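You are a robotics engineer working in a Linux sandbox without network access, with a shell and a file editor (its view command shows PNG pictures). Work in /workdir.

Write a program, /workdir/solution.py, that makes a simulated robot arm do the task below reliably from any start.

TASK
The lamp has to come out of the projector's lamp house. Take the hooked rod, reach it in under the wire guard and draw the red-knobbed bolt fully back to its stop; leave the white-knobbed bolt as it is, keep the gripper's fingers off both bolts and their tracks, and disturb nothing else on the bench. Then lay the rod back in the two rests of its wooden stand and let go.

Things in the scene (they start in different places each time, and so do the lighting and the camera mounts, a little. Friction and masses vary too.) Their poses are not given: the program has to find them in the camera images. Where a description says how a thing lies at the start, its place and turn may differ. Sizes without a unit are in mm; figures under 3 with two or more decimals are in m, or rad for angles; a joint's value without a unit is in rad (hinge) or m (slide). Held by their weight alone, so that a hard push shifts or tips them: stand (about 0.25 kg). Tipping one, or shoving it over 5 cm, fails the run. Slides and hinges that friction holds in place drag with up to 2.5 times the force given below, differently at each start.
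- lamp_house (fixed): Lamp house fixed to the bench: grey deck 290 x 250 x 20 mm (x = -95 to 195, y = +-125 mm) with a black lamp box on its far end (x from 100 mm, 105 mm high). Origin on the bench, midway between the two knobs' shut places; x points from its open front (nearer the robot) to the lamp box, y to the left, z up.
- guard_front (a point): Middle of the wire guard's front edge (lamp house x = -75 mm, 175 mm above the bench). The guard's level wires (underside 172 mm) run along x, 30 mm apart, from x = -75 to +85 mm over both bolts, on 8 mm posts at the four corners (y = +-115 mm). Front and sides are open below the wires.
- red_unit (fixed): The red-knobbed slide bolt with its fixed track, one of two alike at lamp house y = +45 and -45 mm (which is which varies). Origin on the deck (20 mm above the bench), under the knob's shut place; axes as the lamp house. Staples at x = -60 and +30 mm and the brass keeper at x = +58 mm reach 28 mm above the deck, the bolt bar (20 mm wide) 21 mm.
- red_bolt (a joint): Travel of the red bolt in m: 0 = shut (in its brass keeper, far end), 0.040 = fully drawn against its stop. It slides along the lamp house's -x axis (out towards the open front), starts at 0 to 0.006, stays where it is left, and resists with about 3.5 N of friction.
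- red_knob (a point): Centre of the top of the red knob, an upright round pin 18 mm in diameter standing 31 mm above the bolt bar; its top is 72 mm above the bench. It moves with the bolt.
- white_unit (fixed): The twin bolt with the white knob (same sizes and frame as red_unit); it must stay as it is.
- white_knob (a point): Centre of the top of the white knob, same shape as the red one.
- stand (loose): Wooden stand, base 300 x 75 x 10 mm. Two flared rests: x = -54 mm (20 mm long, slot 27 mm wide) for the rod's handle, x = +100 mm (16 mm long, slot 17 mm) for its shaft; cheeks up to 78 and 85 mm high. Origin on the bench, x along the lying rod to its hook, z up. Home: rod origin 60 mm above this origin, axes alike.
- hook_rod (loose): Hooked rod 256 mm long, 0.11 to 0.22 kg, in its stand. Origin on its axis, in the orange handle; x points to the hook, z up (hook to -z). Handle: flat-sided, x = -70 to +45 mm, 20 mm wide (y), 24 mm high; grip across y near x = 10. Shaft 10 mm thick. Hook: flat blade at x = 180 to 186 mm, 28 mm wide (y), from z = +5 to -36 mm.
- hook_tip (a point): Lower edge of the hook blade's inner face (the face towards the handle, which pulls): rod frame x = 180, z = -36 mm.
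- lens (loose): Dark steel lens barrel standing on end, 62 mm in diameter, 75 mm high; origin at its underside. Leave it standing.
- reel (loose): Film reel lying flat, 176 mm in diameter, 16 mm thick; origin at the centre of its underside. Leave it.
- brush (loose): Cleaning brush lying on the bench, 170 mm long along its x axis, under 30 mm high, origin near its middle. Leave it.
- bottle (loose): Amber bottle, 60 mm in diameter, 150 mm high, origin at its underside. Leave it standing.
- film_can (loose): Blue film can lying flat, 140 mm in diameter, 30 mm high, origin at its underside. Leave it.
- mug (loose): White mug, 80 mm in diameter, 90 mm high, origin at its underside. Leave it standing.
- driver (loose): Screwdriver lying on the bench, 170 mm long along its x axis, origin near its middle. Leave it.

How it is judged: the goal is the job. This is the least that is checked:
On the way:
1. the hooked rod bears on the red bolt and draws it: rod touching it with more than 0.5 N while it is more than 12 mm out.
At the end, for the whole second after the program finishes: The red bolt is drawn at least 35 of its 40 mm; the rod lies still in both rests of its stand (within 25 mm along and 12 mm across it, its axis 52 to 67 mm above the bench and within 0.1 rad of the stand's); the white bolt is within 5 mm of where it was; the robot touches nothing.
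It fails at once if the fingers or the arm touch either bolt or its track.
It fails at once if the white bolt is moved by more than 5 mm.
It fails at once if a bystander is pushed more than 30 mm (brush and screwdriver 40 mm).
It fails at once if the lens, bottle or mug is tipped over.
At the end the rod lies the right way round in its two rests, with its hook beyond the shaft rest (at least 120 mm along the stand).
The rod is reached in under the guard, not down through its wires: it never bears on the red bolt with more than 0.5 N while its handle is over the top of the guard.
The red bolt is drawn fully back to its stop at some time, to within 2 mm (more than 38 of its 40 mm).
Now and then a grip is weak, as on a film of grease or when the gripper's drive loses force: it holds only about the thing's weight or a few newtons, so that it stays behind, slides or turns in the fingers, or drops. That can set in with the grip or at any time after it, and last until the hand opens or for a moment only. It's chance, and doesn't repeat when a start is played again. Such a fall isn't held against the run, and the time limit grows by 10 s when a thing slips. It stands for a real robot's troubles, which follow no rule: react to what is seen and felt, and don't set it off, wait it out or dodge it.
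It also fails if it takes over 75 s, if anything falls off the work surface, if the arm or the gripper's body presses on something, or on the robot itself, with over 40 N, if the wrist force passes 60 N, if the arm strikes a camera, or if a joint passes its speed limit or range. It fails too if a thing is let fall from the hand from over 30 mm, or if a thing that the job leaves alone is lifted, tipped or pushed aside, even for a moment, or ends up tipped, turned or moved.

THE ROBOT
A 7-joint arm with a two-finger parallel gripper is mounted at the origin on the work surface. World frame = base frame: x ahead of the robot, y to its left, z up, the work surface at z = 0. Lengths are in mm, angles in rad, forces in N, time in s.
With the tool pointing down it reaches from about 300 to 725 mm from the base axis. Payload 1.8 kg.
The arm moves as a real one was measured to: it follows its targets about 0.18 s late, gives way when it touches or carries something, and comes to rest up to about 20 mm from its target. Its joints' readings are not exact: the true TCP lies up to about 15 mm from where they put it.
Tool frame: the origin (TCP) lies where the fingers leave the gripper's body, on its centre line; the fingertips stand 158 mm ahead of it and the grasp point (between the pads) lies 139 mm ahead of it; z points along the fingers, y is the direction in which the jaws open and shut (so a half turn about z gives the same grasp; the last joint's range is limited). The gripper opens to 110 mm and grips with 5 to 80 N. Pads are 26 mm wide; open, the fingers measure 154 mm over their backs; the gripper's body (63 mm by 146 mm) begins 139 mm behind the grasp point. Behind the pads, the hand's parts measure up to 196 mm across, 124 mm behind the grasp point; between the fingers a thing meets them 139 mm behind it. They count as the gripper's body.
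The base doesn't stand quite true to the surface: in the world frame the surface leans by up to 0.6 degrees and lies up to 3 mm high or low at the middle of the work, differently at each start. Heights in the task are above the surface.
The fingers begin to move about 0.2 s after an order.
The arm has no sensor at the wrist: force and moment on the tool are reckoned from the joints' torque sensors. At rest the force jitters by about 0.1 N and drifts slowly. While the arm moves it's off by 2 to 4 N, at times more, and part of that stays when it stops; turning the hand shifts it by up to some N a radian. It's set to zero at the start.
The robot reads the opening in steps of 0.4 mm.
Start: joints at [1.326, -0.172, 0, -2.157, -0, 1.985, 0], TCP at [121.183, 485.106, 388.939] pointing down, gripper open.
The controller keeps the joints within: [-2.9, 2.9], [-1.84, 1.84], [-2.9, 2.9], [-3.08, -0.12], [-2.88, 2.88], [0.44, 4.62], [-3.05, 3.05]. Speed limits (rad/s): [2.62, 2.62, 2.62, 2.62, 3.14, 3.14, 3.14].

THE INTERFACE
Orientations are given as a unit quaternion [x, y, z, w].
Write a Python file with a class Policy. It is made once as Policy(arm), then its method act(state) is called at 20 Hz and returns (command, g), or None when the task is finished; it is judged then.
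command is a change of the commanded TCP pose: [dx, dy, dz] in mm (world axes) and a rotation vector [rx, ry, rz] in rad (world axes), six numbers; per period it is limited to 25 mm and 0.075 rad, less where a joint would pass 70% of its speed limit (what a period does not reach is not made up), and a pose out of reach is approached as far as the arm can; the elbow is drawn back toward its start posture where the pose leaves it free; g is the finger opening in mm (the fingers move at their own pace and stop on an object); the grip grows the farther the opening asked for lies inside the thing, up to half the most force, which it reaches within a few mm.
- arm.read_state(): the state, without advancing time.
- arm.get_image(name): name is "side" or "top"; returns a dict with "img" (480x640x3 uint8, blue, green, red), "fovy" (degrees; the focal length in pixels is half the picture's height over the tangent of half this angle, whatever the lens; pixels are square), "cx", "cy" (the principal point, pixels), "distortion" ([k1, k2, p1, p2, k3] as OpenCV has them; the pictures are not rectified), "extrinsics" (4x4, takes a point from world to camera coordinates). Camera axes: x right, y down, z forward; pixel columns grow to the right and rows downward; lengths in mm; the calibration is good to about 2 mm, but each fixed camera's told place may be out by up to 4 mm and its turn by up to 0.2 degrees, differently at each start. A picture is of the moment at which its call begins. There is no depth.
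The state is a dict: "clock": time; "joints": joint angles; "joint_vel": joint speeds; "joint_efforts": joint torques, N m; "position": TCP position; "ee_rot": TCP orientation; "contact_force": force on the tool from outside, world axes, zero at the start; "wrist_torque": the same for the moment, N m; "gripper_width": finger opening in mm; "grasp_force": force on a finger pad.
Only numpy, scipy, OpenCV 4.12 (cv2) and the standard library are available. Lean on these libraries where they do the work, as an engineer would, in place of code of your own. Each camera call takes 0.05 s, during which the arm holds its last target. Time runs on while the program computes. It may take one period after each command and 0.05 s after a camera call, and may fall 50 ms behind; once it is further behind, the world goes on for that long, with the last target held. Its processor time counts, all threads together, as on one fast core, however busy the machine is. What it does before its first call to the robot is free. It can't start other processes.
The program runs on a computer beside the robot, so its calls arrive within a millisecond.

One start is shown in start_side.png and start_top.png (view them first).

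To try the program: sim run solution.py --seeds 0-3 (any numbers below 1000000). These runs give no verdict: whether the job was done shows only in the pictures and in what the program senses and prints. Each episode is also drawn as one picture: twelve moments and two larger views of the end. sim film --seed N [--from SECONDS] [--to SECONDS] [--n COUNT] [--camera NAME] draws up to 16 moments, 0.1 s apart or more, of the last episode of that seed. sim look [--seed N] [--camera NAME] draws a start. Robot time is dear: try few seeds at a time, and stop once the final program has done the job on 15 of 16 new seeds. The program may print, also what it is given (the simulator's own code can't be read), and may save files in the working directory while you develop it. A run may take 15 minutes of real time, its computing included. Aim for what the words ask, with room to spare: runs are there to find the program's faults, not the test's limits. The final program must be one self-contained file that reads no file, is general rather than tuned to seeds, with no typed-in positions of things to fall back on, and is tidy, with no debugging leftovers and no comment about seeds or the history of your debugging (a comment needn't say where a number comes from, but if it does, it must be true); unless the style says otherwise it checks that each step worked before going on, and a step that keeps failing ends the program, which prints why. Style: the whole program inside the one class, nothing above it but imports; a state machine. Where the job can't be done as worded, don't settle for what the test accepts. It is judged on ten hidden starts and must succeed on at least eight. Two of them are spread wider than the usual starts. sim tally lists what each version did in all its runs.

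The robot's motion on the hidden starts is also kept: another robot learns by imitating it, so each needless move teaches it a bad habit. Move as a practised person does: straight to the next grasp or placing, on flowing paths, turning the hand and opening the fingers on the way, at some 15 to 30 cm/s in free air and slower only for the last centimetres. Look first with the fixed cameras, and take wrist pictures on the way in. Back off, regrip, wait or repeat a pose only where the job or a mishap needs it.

View /workdir/start_side.png

View /workdir/start_top.png

```bash
cd /workdir; ls -la; sim --help; sim run --help; sim look --help; sim film --help; nproc; python3 -c "import cv2,scipy,numpy;print(cv2.__version__,scipy.__version__,numpy.__version__)"; pip list 2>/dev/null
```

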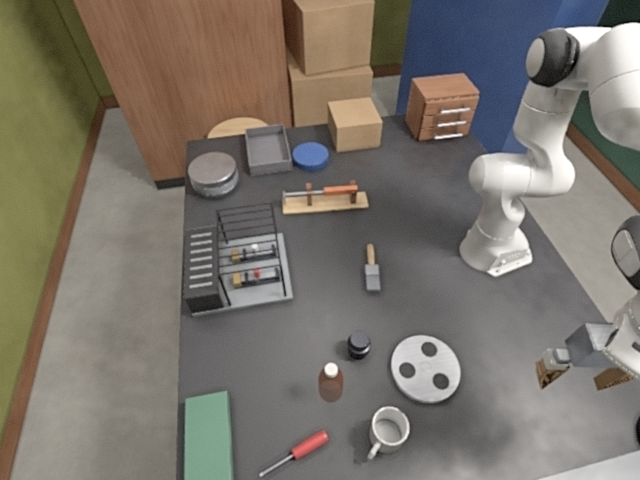

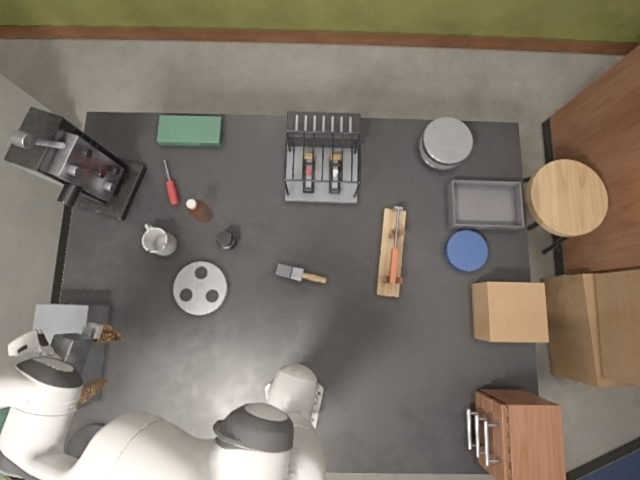

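```text
total 768
drwxr-xr-x  3 agent agent   4096 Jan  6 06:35 .
drwxr-xr-x 23 root  root    4096 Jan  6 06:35 ..
drwxr-xr-x  2 agent agent   4096 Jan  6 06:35 pics
-rw-r--r--  1 agent agent 399158 Jan  1  1970 start_side.png
-rw-r--r--  1 agent agent 369079 Jan  1  1970 start_top.png
usage: sim [-h] {run,look,film,tally} ...

positional arguments:
  {run,look,film,tally}

options:
  -h, --help            show this help message and exit
usage: sim run [-h] [--seeds SEEDS] [--film] program

positional arguments:
  program

options:
  -h, --help     show this help message and exit
  --seeds SEEDS
  --film
usage: sim look [-h] [--seed SEED] [--camera CAMERA]

options:
  -h, --help       show this help message and exit
  --seed SEED
  --camera CAMERA
usage: sim film [-h] [--seed SEED] [--from START] [--to STOP] [--n N]
                [--camera CAMERA]

options:
  -h, --help       show this help message and exit
  --seed SEED
  --from START
  --to STOP
  --n N
  --camera CAMERA
4
4.12.0 1.16.1 2.3.5
```

```bash
cd /workdir; mkdir -p data; cat > grab.py <<'E'
import numpy as np, pickle, time, os, glob
class Policy:
    def __init__(s, arm):
        s.arm=arm
    def act(s, st):
        d={'st':st}
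        for n in ('top','side'):
            d[n]=[s.arm.get_image(n) for _ in range(3)]
        k=len(glob.glob('/workdir/data/g*.pkl'))
        print(k,st); 
        for n in ('top','side'): print({a:b for a,b in d[n][0].items() if a!='img'})
        pickle.dump(d,open('/workdir/data/g%d_%d.pkl'%(k,os.getpid()),'wb'))
        return None
E
time sim run grab.py --seeds 0-1; ls data pics; sim look --seed 2; sim tally
```

```text
seed 0: ran (1.6 s)
  peaks (forces smoothed over 0.04 s; joint_speed as a share of its limit): {'wrist_N': 0.05, 'joint_speed': 0.0}
  printed:
    0 {'clock': 0.0, 'joints': array([ 1.32599752e+00, -1.62547352e-01,  5.02732987e-06, -2.15648722e+00,
            1.19700109e-06,  1.98543779e+00,  4.98387612e-06]), 'joint_vel': array([-0.00205958, -0.00108688, -0.00186384, -0.0011853 ,  0.00069844,
            0.00294103,  0.00051856]), 'joint_efforts': array([ -0.0553702 , -28.79673206,  -0.23001995,  25.85635805,
             0.74477525,   2.80677566,  -0.03074389]), 'position': array([121.33784076, 485.7337429 , 384.48672459]), 'ee_rot': array([ 0.78814313,  0.61547733, -0.00335052,  0.00261634]), 'contact_force': array([0., 0., 0.]), 'wrist_torque': array([-0.00440378, -0.00284853, -0.00662398]), 'grasp_force': 0.0, 'gripper_width': 110.376}
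    {'fovy': 65.71017193363107, 'cx': 318.5137343918471, 'cy': 237.8437910948411, 'distortion': array([-0.02282222,  0.        ,  0.        ,  0.        ,  0.        ]), 'extrinsics': array([[-5.86281580e-03, -9.99975963e-01, -3.70135081e-03,
            -6.53440293e+01],
           [-9.80190745e-01,  6.47951514e-03, -1.97949787e-01,
             5.11603434e+02],
           [ 1.97969012e-01,  2.46748667e-03, -9.80205173e-01,
             1.16677154e+03],
           [ 0.00000000e+00,  0.00000000e+00,  0.00000000e+00,
             1.00000000e+00]])}
    {'fovy': 62.43760187166409, 'cx': 323.8048368219756, 'cy': 236.8722518350933, 'distortion': array([-0.03274443,  0.        ,  0.        ,  0.        ,  0.        ]), 'extrinsics': array([[-9.78391426e-01,  2.06229026e-01,  1.48258629e-02,
             4.99698729e+02],
           [ 1.48977135e-01,  7.52865410e-01, -6.41092417e-01,
             5.72730346e+01],
           [-1.43373744e-01, -6.25030609e-01, -7.67320472e-01,
             1.26521067e+03],
           [ 0.00000000e+00,  0.00000000e+00,  0.00000000e+00,
             1.00000000e+00]])}
seed 1: ran (1.6 s)
  peaks (forces smoothed over 0.04 s; joint_speed as a share of its limit): {'wrist_N': 0.05, 'joint_speed': 0.0}
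  printed:
    1 {'clock': 0.0, 'joints': array([ 1.32600058e+00, -1.62516890e-01,  6.44053898e-07, -2.15648794e+00,
            1.41981525e-06,  1.98545615e+00, -1.16233321e-06]), 'joint_vel': array([-0.00178723,  0.00036293,  0.00229623,  0.00185388,  0.0013397 ,
            0.00081684,  0.00072641]), 'joint_efforts': array([ -0.23458686, -28.55276567,  -0.43221172,  25.93069948,
             0.75181757,   2.83827243,  -0.03124207]), 'position': array([121.33964745, 485.7383243 , 384.47272249]), 'ee_rot': array([ 0.78814163,  0.6154792 , -0.00335586,  0.00261992]), 'contact_force': array([0., 0., 0.]), 'wrist_torque': array([ 0.00653661, -0.01495546,  0.00442472]), 'grasp_force': 0.0, 'gripper_width': 110.376}
    {'fovy': 65.71017193363107, 'cx': 318.5137343918471, 'cy': 237.8437910948411, 'distortion': array([-0.02282222,  0.        ,  0.        ,  0.        ,  0.        ]), 'extrinsics': array([[-4.12572112e-02, -9.99122851e-01, -7.16729806e-03,
            -3.40250932e+01],
           [-9.79372523e-01,  4.18597248e-02, -1.97679602e-01,
             5.12485572e+02],
           [ 1.97806229e-01, -1.13625430e-03, -9.80240483e-01,
             1.18890395e+03],
           [ 0.00000000e+00,  0.00000000e+00,  0.00000000e+00,
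             1.00000000e+00]])}
    {'fovy': 62.43760187166409, 'cx': 323.8048368219756, 'cy': 236.8722518350933, 'distortion': array([-0.03274443,  0.        ,  0.        ,  0.        ,  0.        ]), 'extrinsics': array([[-9.70151139e-01,  2.42414884e-01, -6.46466744e-03,
             4.94692340e+02],
           [ 1.89879429e-01,  7.42780851e-01, -6.42045489e-01,
             2.44841105e+01],
           [-1.50839551e-01, -6.24108670e-01, -7.66639288e-01,
             1.28723727e+03],
           [ 0.00000000e+00,  0.00000000e+00,  0.00000000e+00,
             1.00000000e+00]])}
2 run
data:
g0_873.pkl
g1_874.pkl

pics:
picture: /workdir/pics/look_1.png
version 1, grab.py: 2 runs, on seeds 0-1; peak wrist force 0 N, highest fall 0 mm, largest shift of a thing to be left alone 0 mm
The program as it stands hasn't run.

real	0m13.184s
user	0m0.041s
sys	0m0.016s
```

View /workdir/pics/look_1.png

```bash
cd /workdir; cat > v.py <<'E'
import pickle,glob,cv2,numpy as np
d=pickle.load(open(glob.glob('data/g0*')[0],'rb'))
cv2.imwrite('a.png',np.vstack([np.hstack([d['top'][0]['img'],d['side'][0]['img']])]))
a=d['top'][0]['img'].astype(float);b=d['top'][1]['img'].astype(float);print((a-b).std())
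t=cv2.imread('start_top.png');s=cv2.imread('start_side.png')
cv2.imwrite('z.png',np.vstack([cv2.resize(t[100:310,270:430],None,fx=5,fy=5,interpolation=cv2.INTER_CUBIC)]))
cv2.imwrite('z2.png',cv2.resize(s[170:325,175:385],None,fx=6,fy=6,interpolation=cv2.INTER_CUBIC))
E
python3 v.py
```

View /workdir/z.png

View /workdir/z2.png

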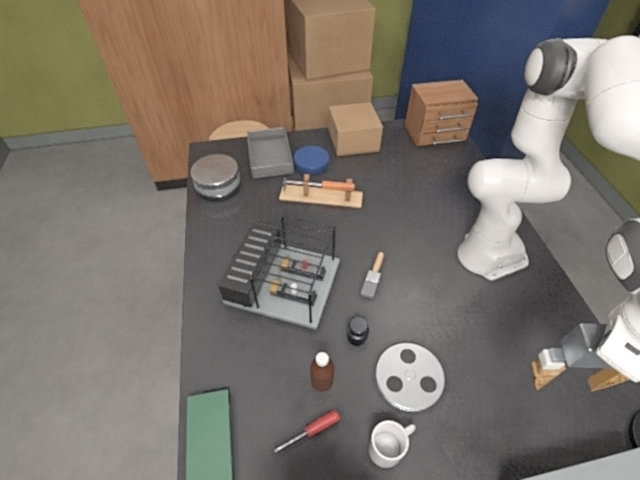

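```text
2.1359643604096865
```

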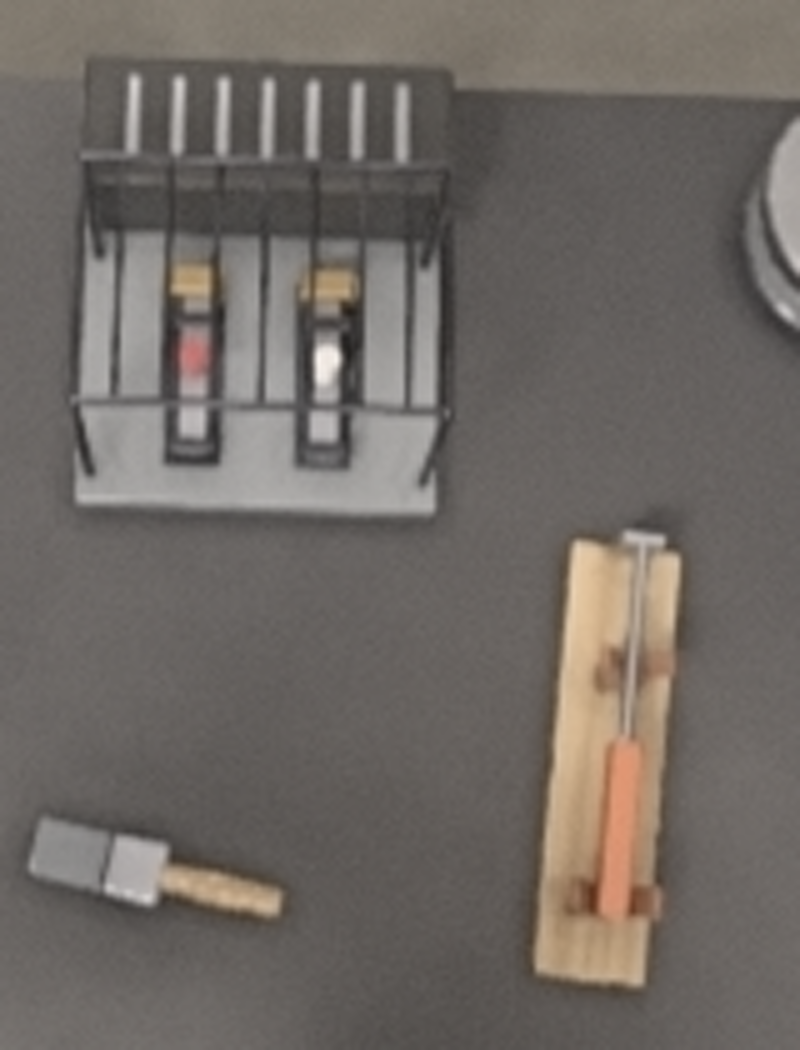

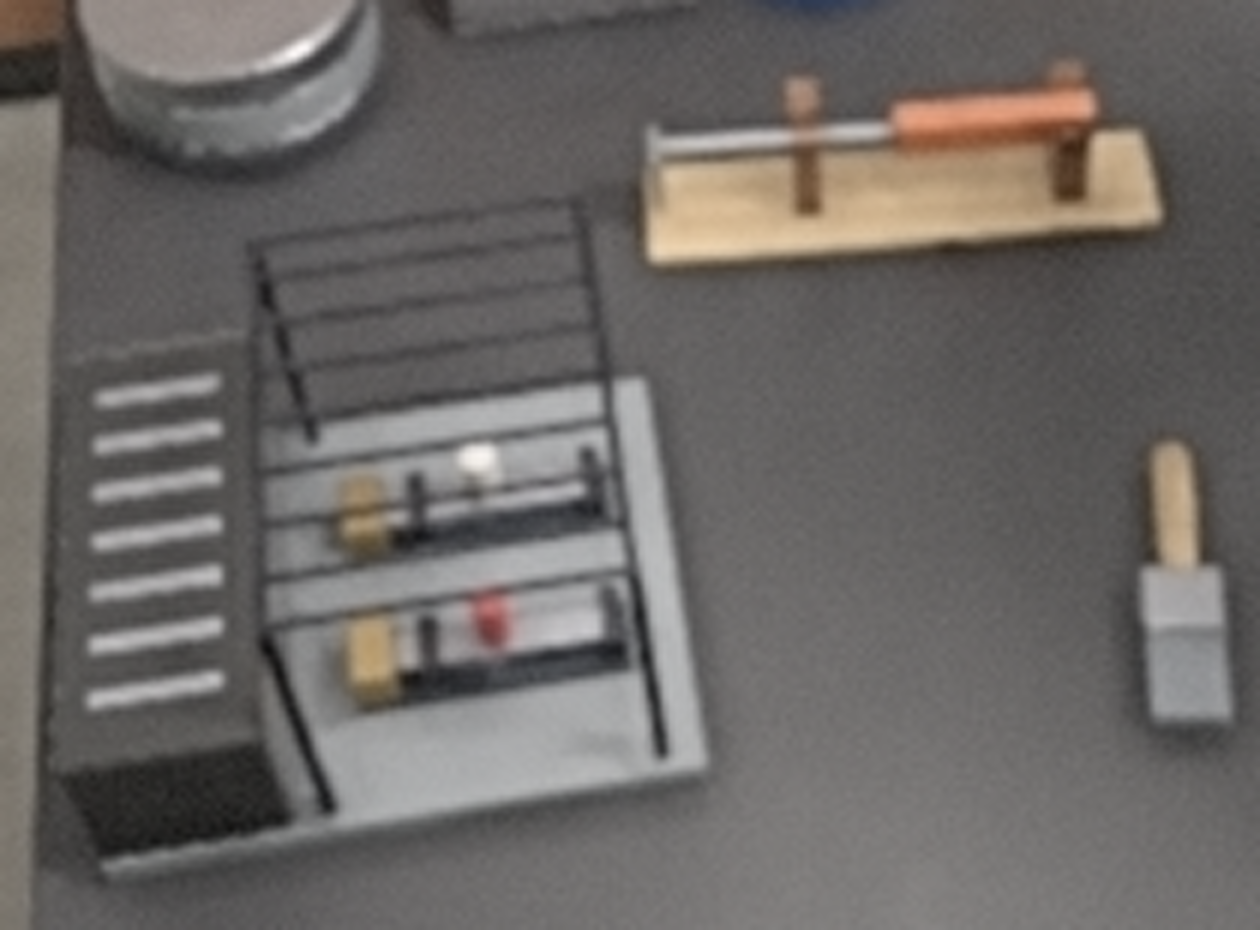

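```bash
cd /workdir; sed -i 's/^        print(k,st).*//; s/^        for n in (.top.,.side.): print.*//' grab.py; for s in 2 3 4 5 6 7 8 9 10 11 12 13; do sim run grab.py --seeds $s >/dev/null; done; ls data; cat > v.py <<'E'
import pickle,glob,cv2,numpy as np
T=[];S=[]
for k in range(12):
    d=pickle.load(open(glob.glob('data/g%d_*'%k)[0],'rb'))
    T.append(d['top'][0]['img'][70:370,130:530]);S.append(d['side'][0]['img'][130:430,130:530])
    for n in('top','side'):
        E=d[n][0]['extrinsics'];print(n,np.round(-E[:3,:3].T@E[:3,3]),end=' ')
    print()
cv2.imwrite('a.png',np.vstack([np.hstack(T[i:i+4]) for i in (0,4,8)]))
cv2.imwrite('b.png',np.vstack([np.hstack(S[i:i+4]) for i in (0,4,8)]))
E
python3 v.py
```

View /workdir/a.png

View /workdir/b.png

```text
g0_873.pkl
g10_3814.pkl
g11_4098.pkl
g12_4382.pkl
g13_4666.pkl
g1_874.pkl
g2_1542.pkl
g3_1826.pkl
g4_2110.pkl
g5_2394.pkl
g6_2678.pkl
g7_2962.pkl
g8_3246.pkl
g9_3530.pkl
top [ 270.  -72. 1245.] side [ 662.  645. 1000.] 
top [ 265.  -54. 1266.] side [ 669.  665. 1006.] 
top [ 262.  -46. 1267.] side [ 655.  660. 1034.] 
top [ 265.  -57. 1265.] side [631. 669. 995.] 
top [ 263.  -65. 1273.] side [ 683.  640. 1023.] 
top [ 264.  -53. 1255.] side [ 645.  653. 1017.] 
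top [ 301.  -71. 1261.] side [ 670.  647. 1008.] 
top [ 246.  -73. 1248.] side [ 639.  637. 1021.] 
top [ 290.  -44. 1259.] side [ 680.  654. 1029.] 
top [ 271.  -51. 1269.] side [ 682.  670. 1012.] 
top [ 299.  -68. 1277.] side [ 686.  663. 1034.] 
top [ 257.  -58. 1271.] side [ 664.  652. 1030.]
```

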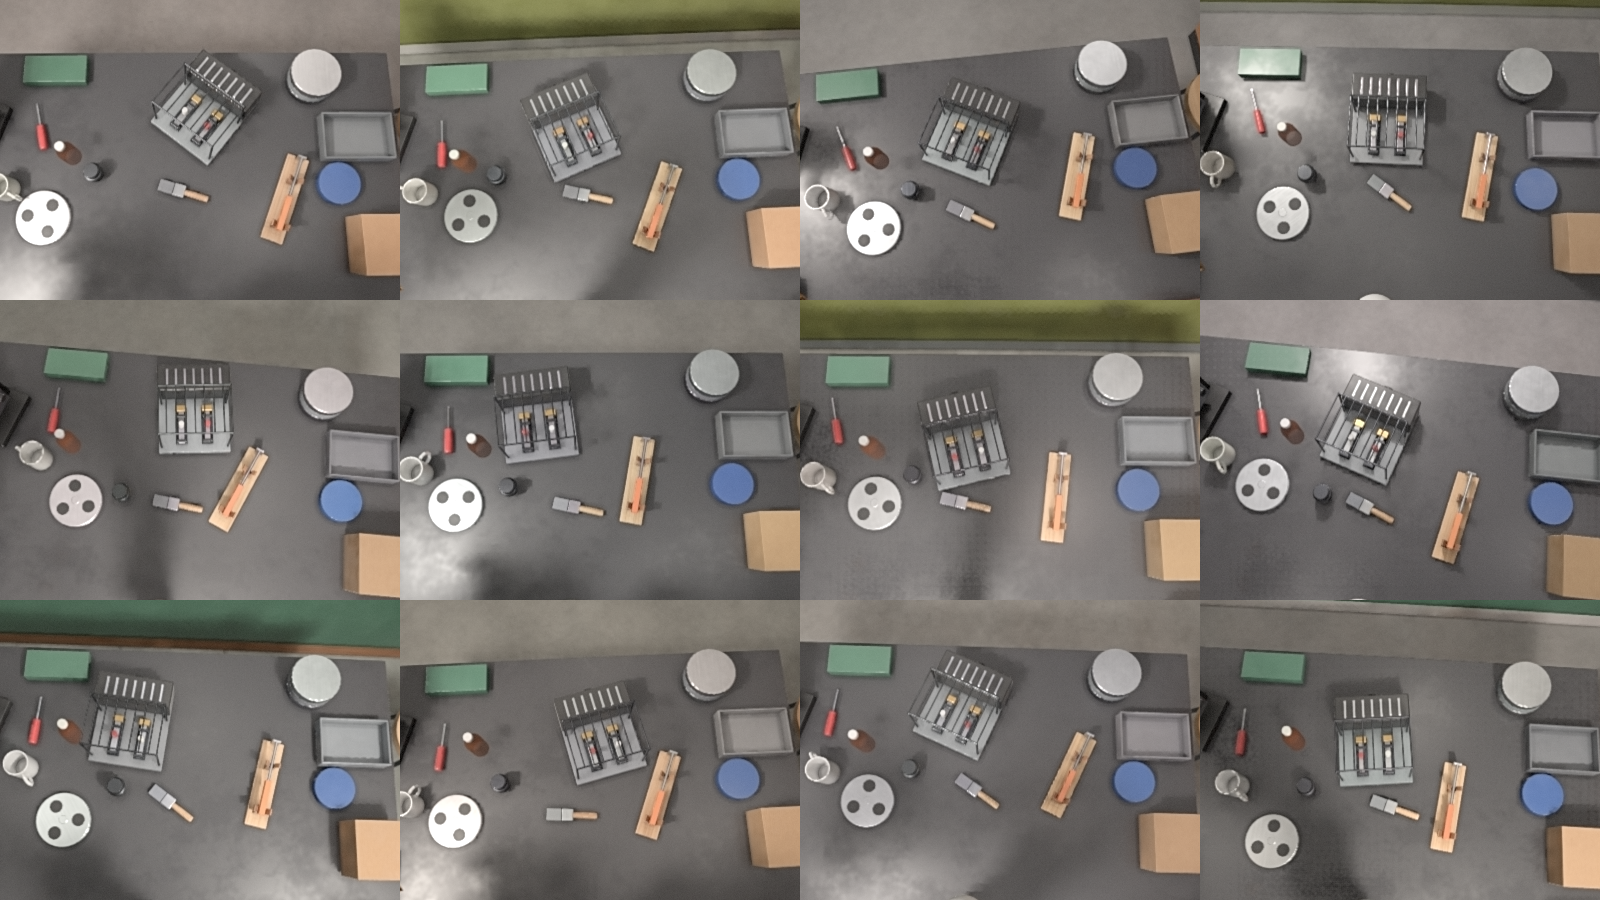

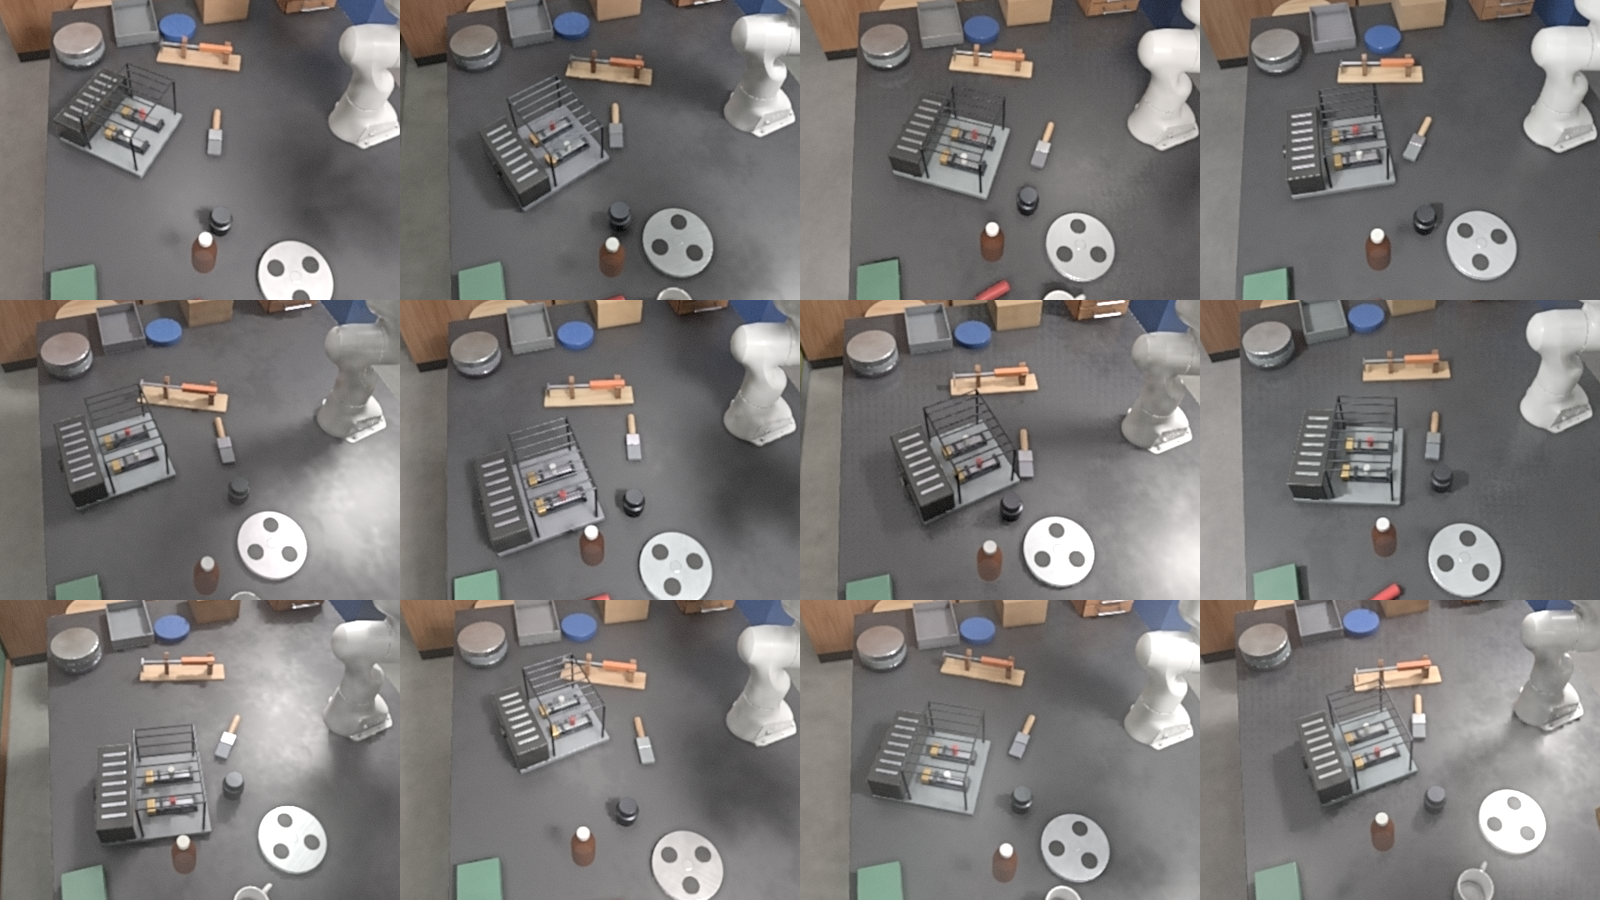

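```bash
cd /workdir; cat > lib.py <<'E'
import pickle,glob,cv2,numpy as np
def load(k): return pickle.load(open(glob.glob('data/g%d_*'%k)[0],'rb'))
def K(c):
    f=240/np.tan(np.radians(c['fovy'])/2); return np.array([[f,0,c['cx']],[0,f,c['cy']],[0,0,1]])
def proj(c,P):
    E=c['extrinsics'];Q=P@E[:3,:3].T+E[:3,3];x=Q[...,:2]/Q[...,2:];r=(x**2).sum(-1,keepdims=True)
    k=K(c);return x*(1+c['distortion'][0]*r)*k[0,0]+k[:2,2]
def back(c,uv,z):
    x=cv2.undistortPoints(np.array(uv,float).reshape(-1,1,2),K(c),c['distortion']).reshape(-1,2)
    E=c['extrinsics'];d=np.c_[x,np.ones(len(x))]@E[:3,:3];o=-E[:3,:3].T@E[:3,3]
    return o+d*((z-o[2])/d[:,2:])
E
cat > v.py <<'E'
from lib import *
O=[]
for k in range(14):
  d=load(k)
  for n in ('top','side'):
    c=d[n][0];im=np.mean([x['img'] for x in d[n]],0).astype(np.uint8)
    hsv=cv2.cvtColor(im,cv2.COLOR_BGR2HSV)
    if k in (0,3,6,8):
        sl=np.s_[90:330,220:480] if n=='top' else np.s_[150:390,170:430]
        h=((hsv[sl][...,0].astype(int)+10)%180*6).clip(0,255).astype(np.uint8)
        hh=cv2.applyColorMap(h,cv2.COLORMAP_JET)*(hsv[sl][...,1:2]>50)
        O.append(np.vstack([im[sl],hh.astype(np.uint8),cv2.cvtColor(hsv[sl][...,1],cv2.COLOR_GRAY2BGR)]))
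cv2.imwrite('a.png',cv2.resize(np.hstack(O[:4]),None,fx=1.7,fy=1.7,interpolation=cv2.INTER_CUBIC))
cv2.imwrite('b.png',cv2.resize(np.hstack(O[4:]),None,fx=1.7,fy=1.7,interpolation=cv2.INTER_CUBIC))
E
python3 v.py
```

View /workdir/b.png

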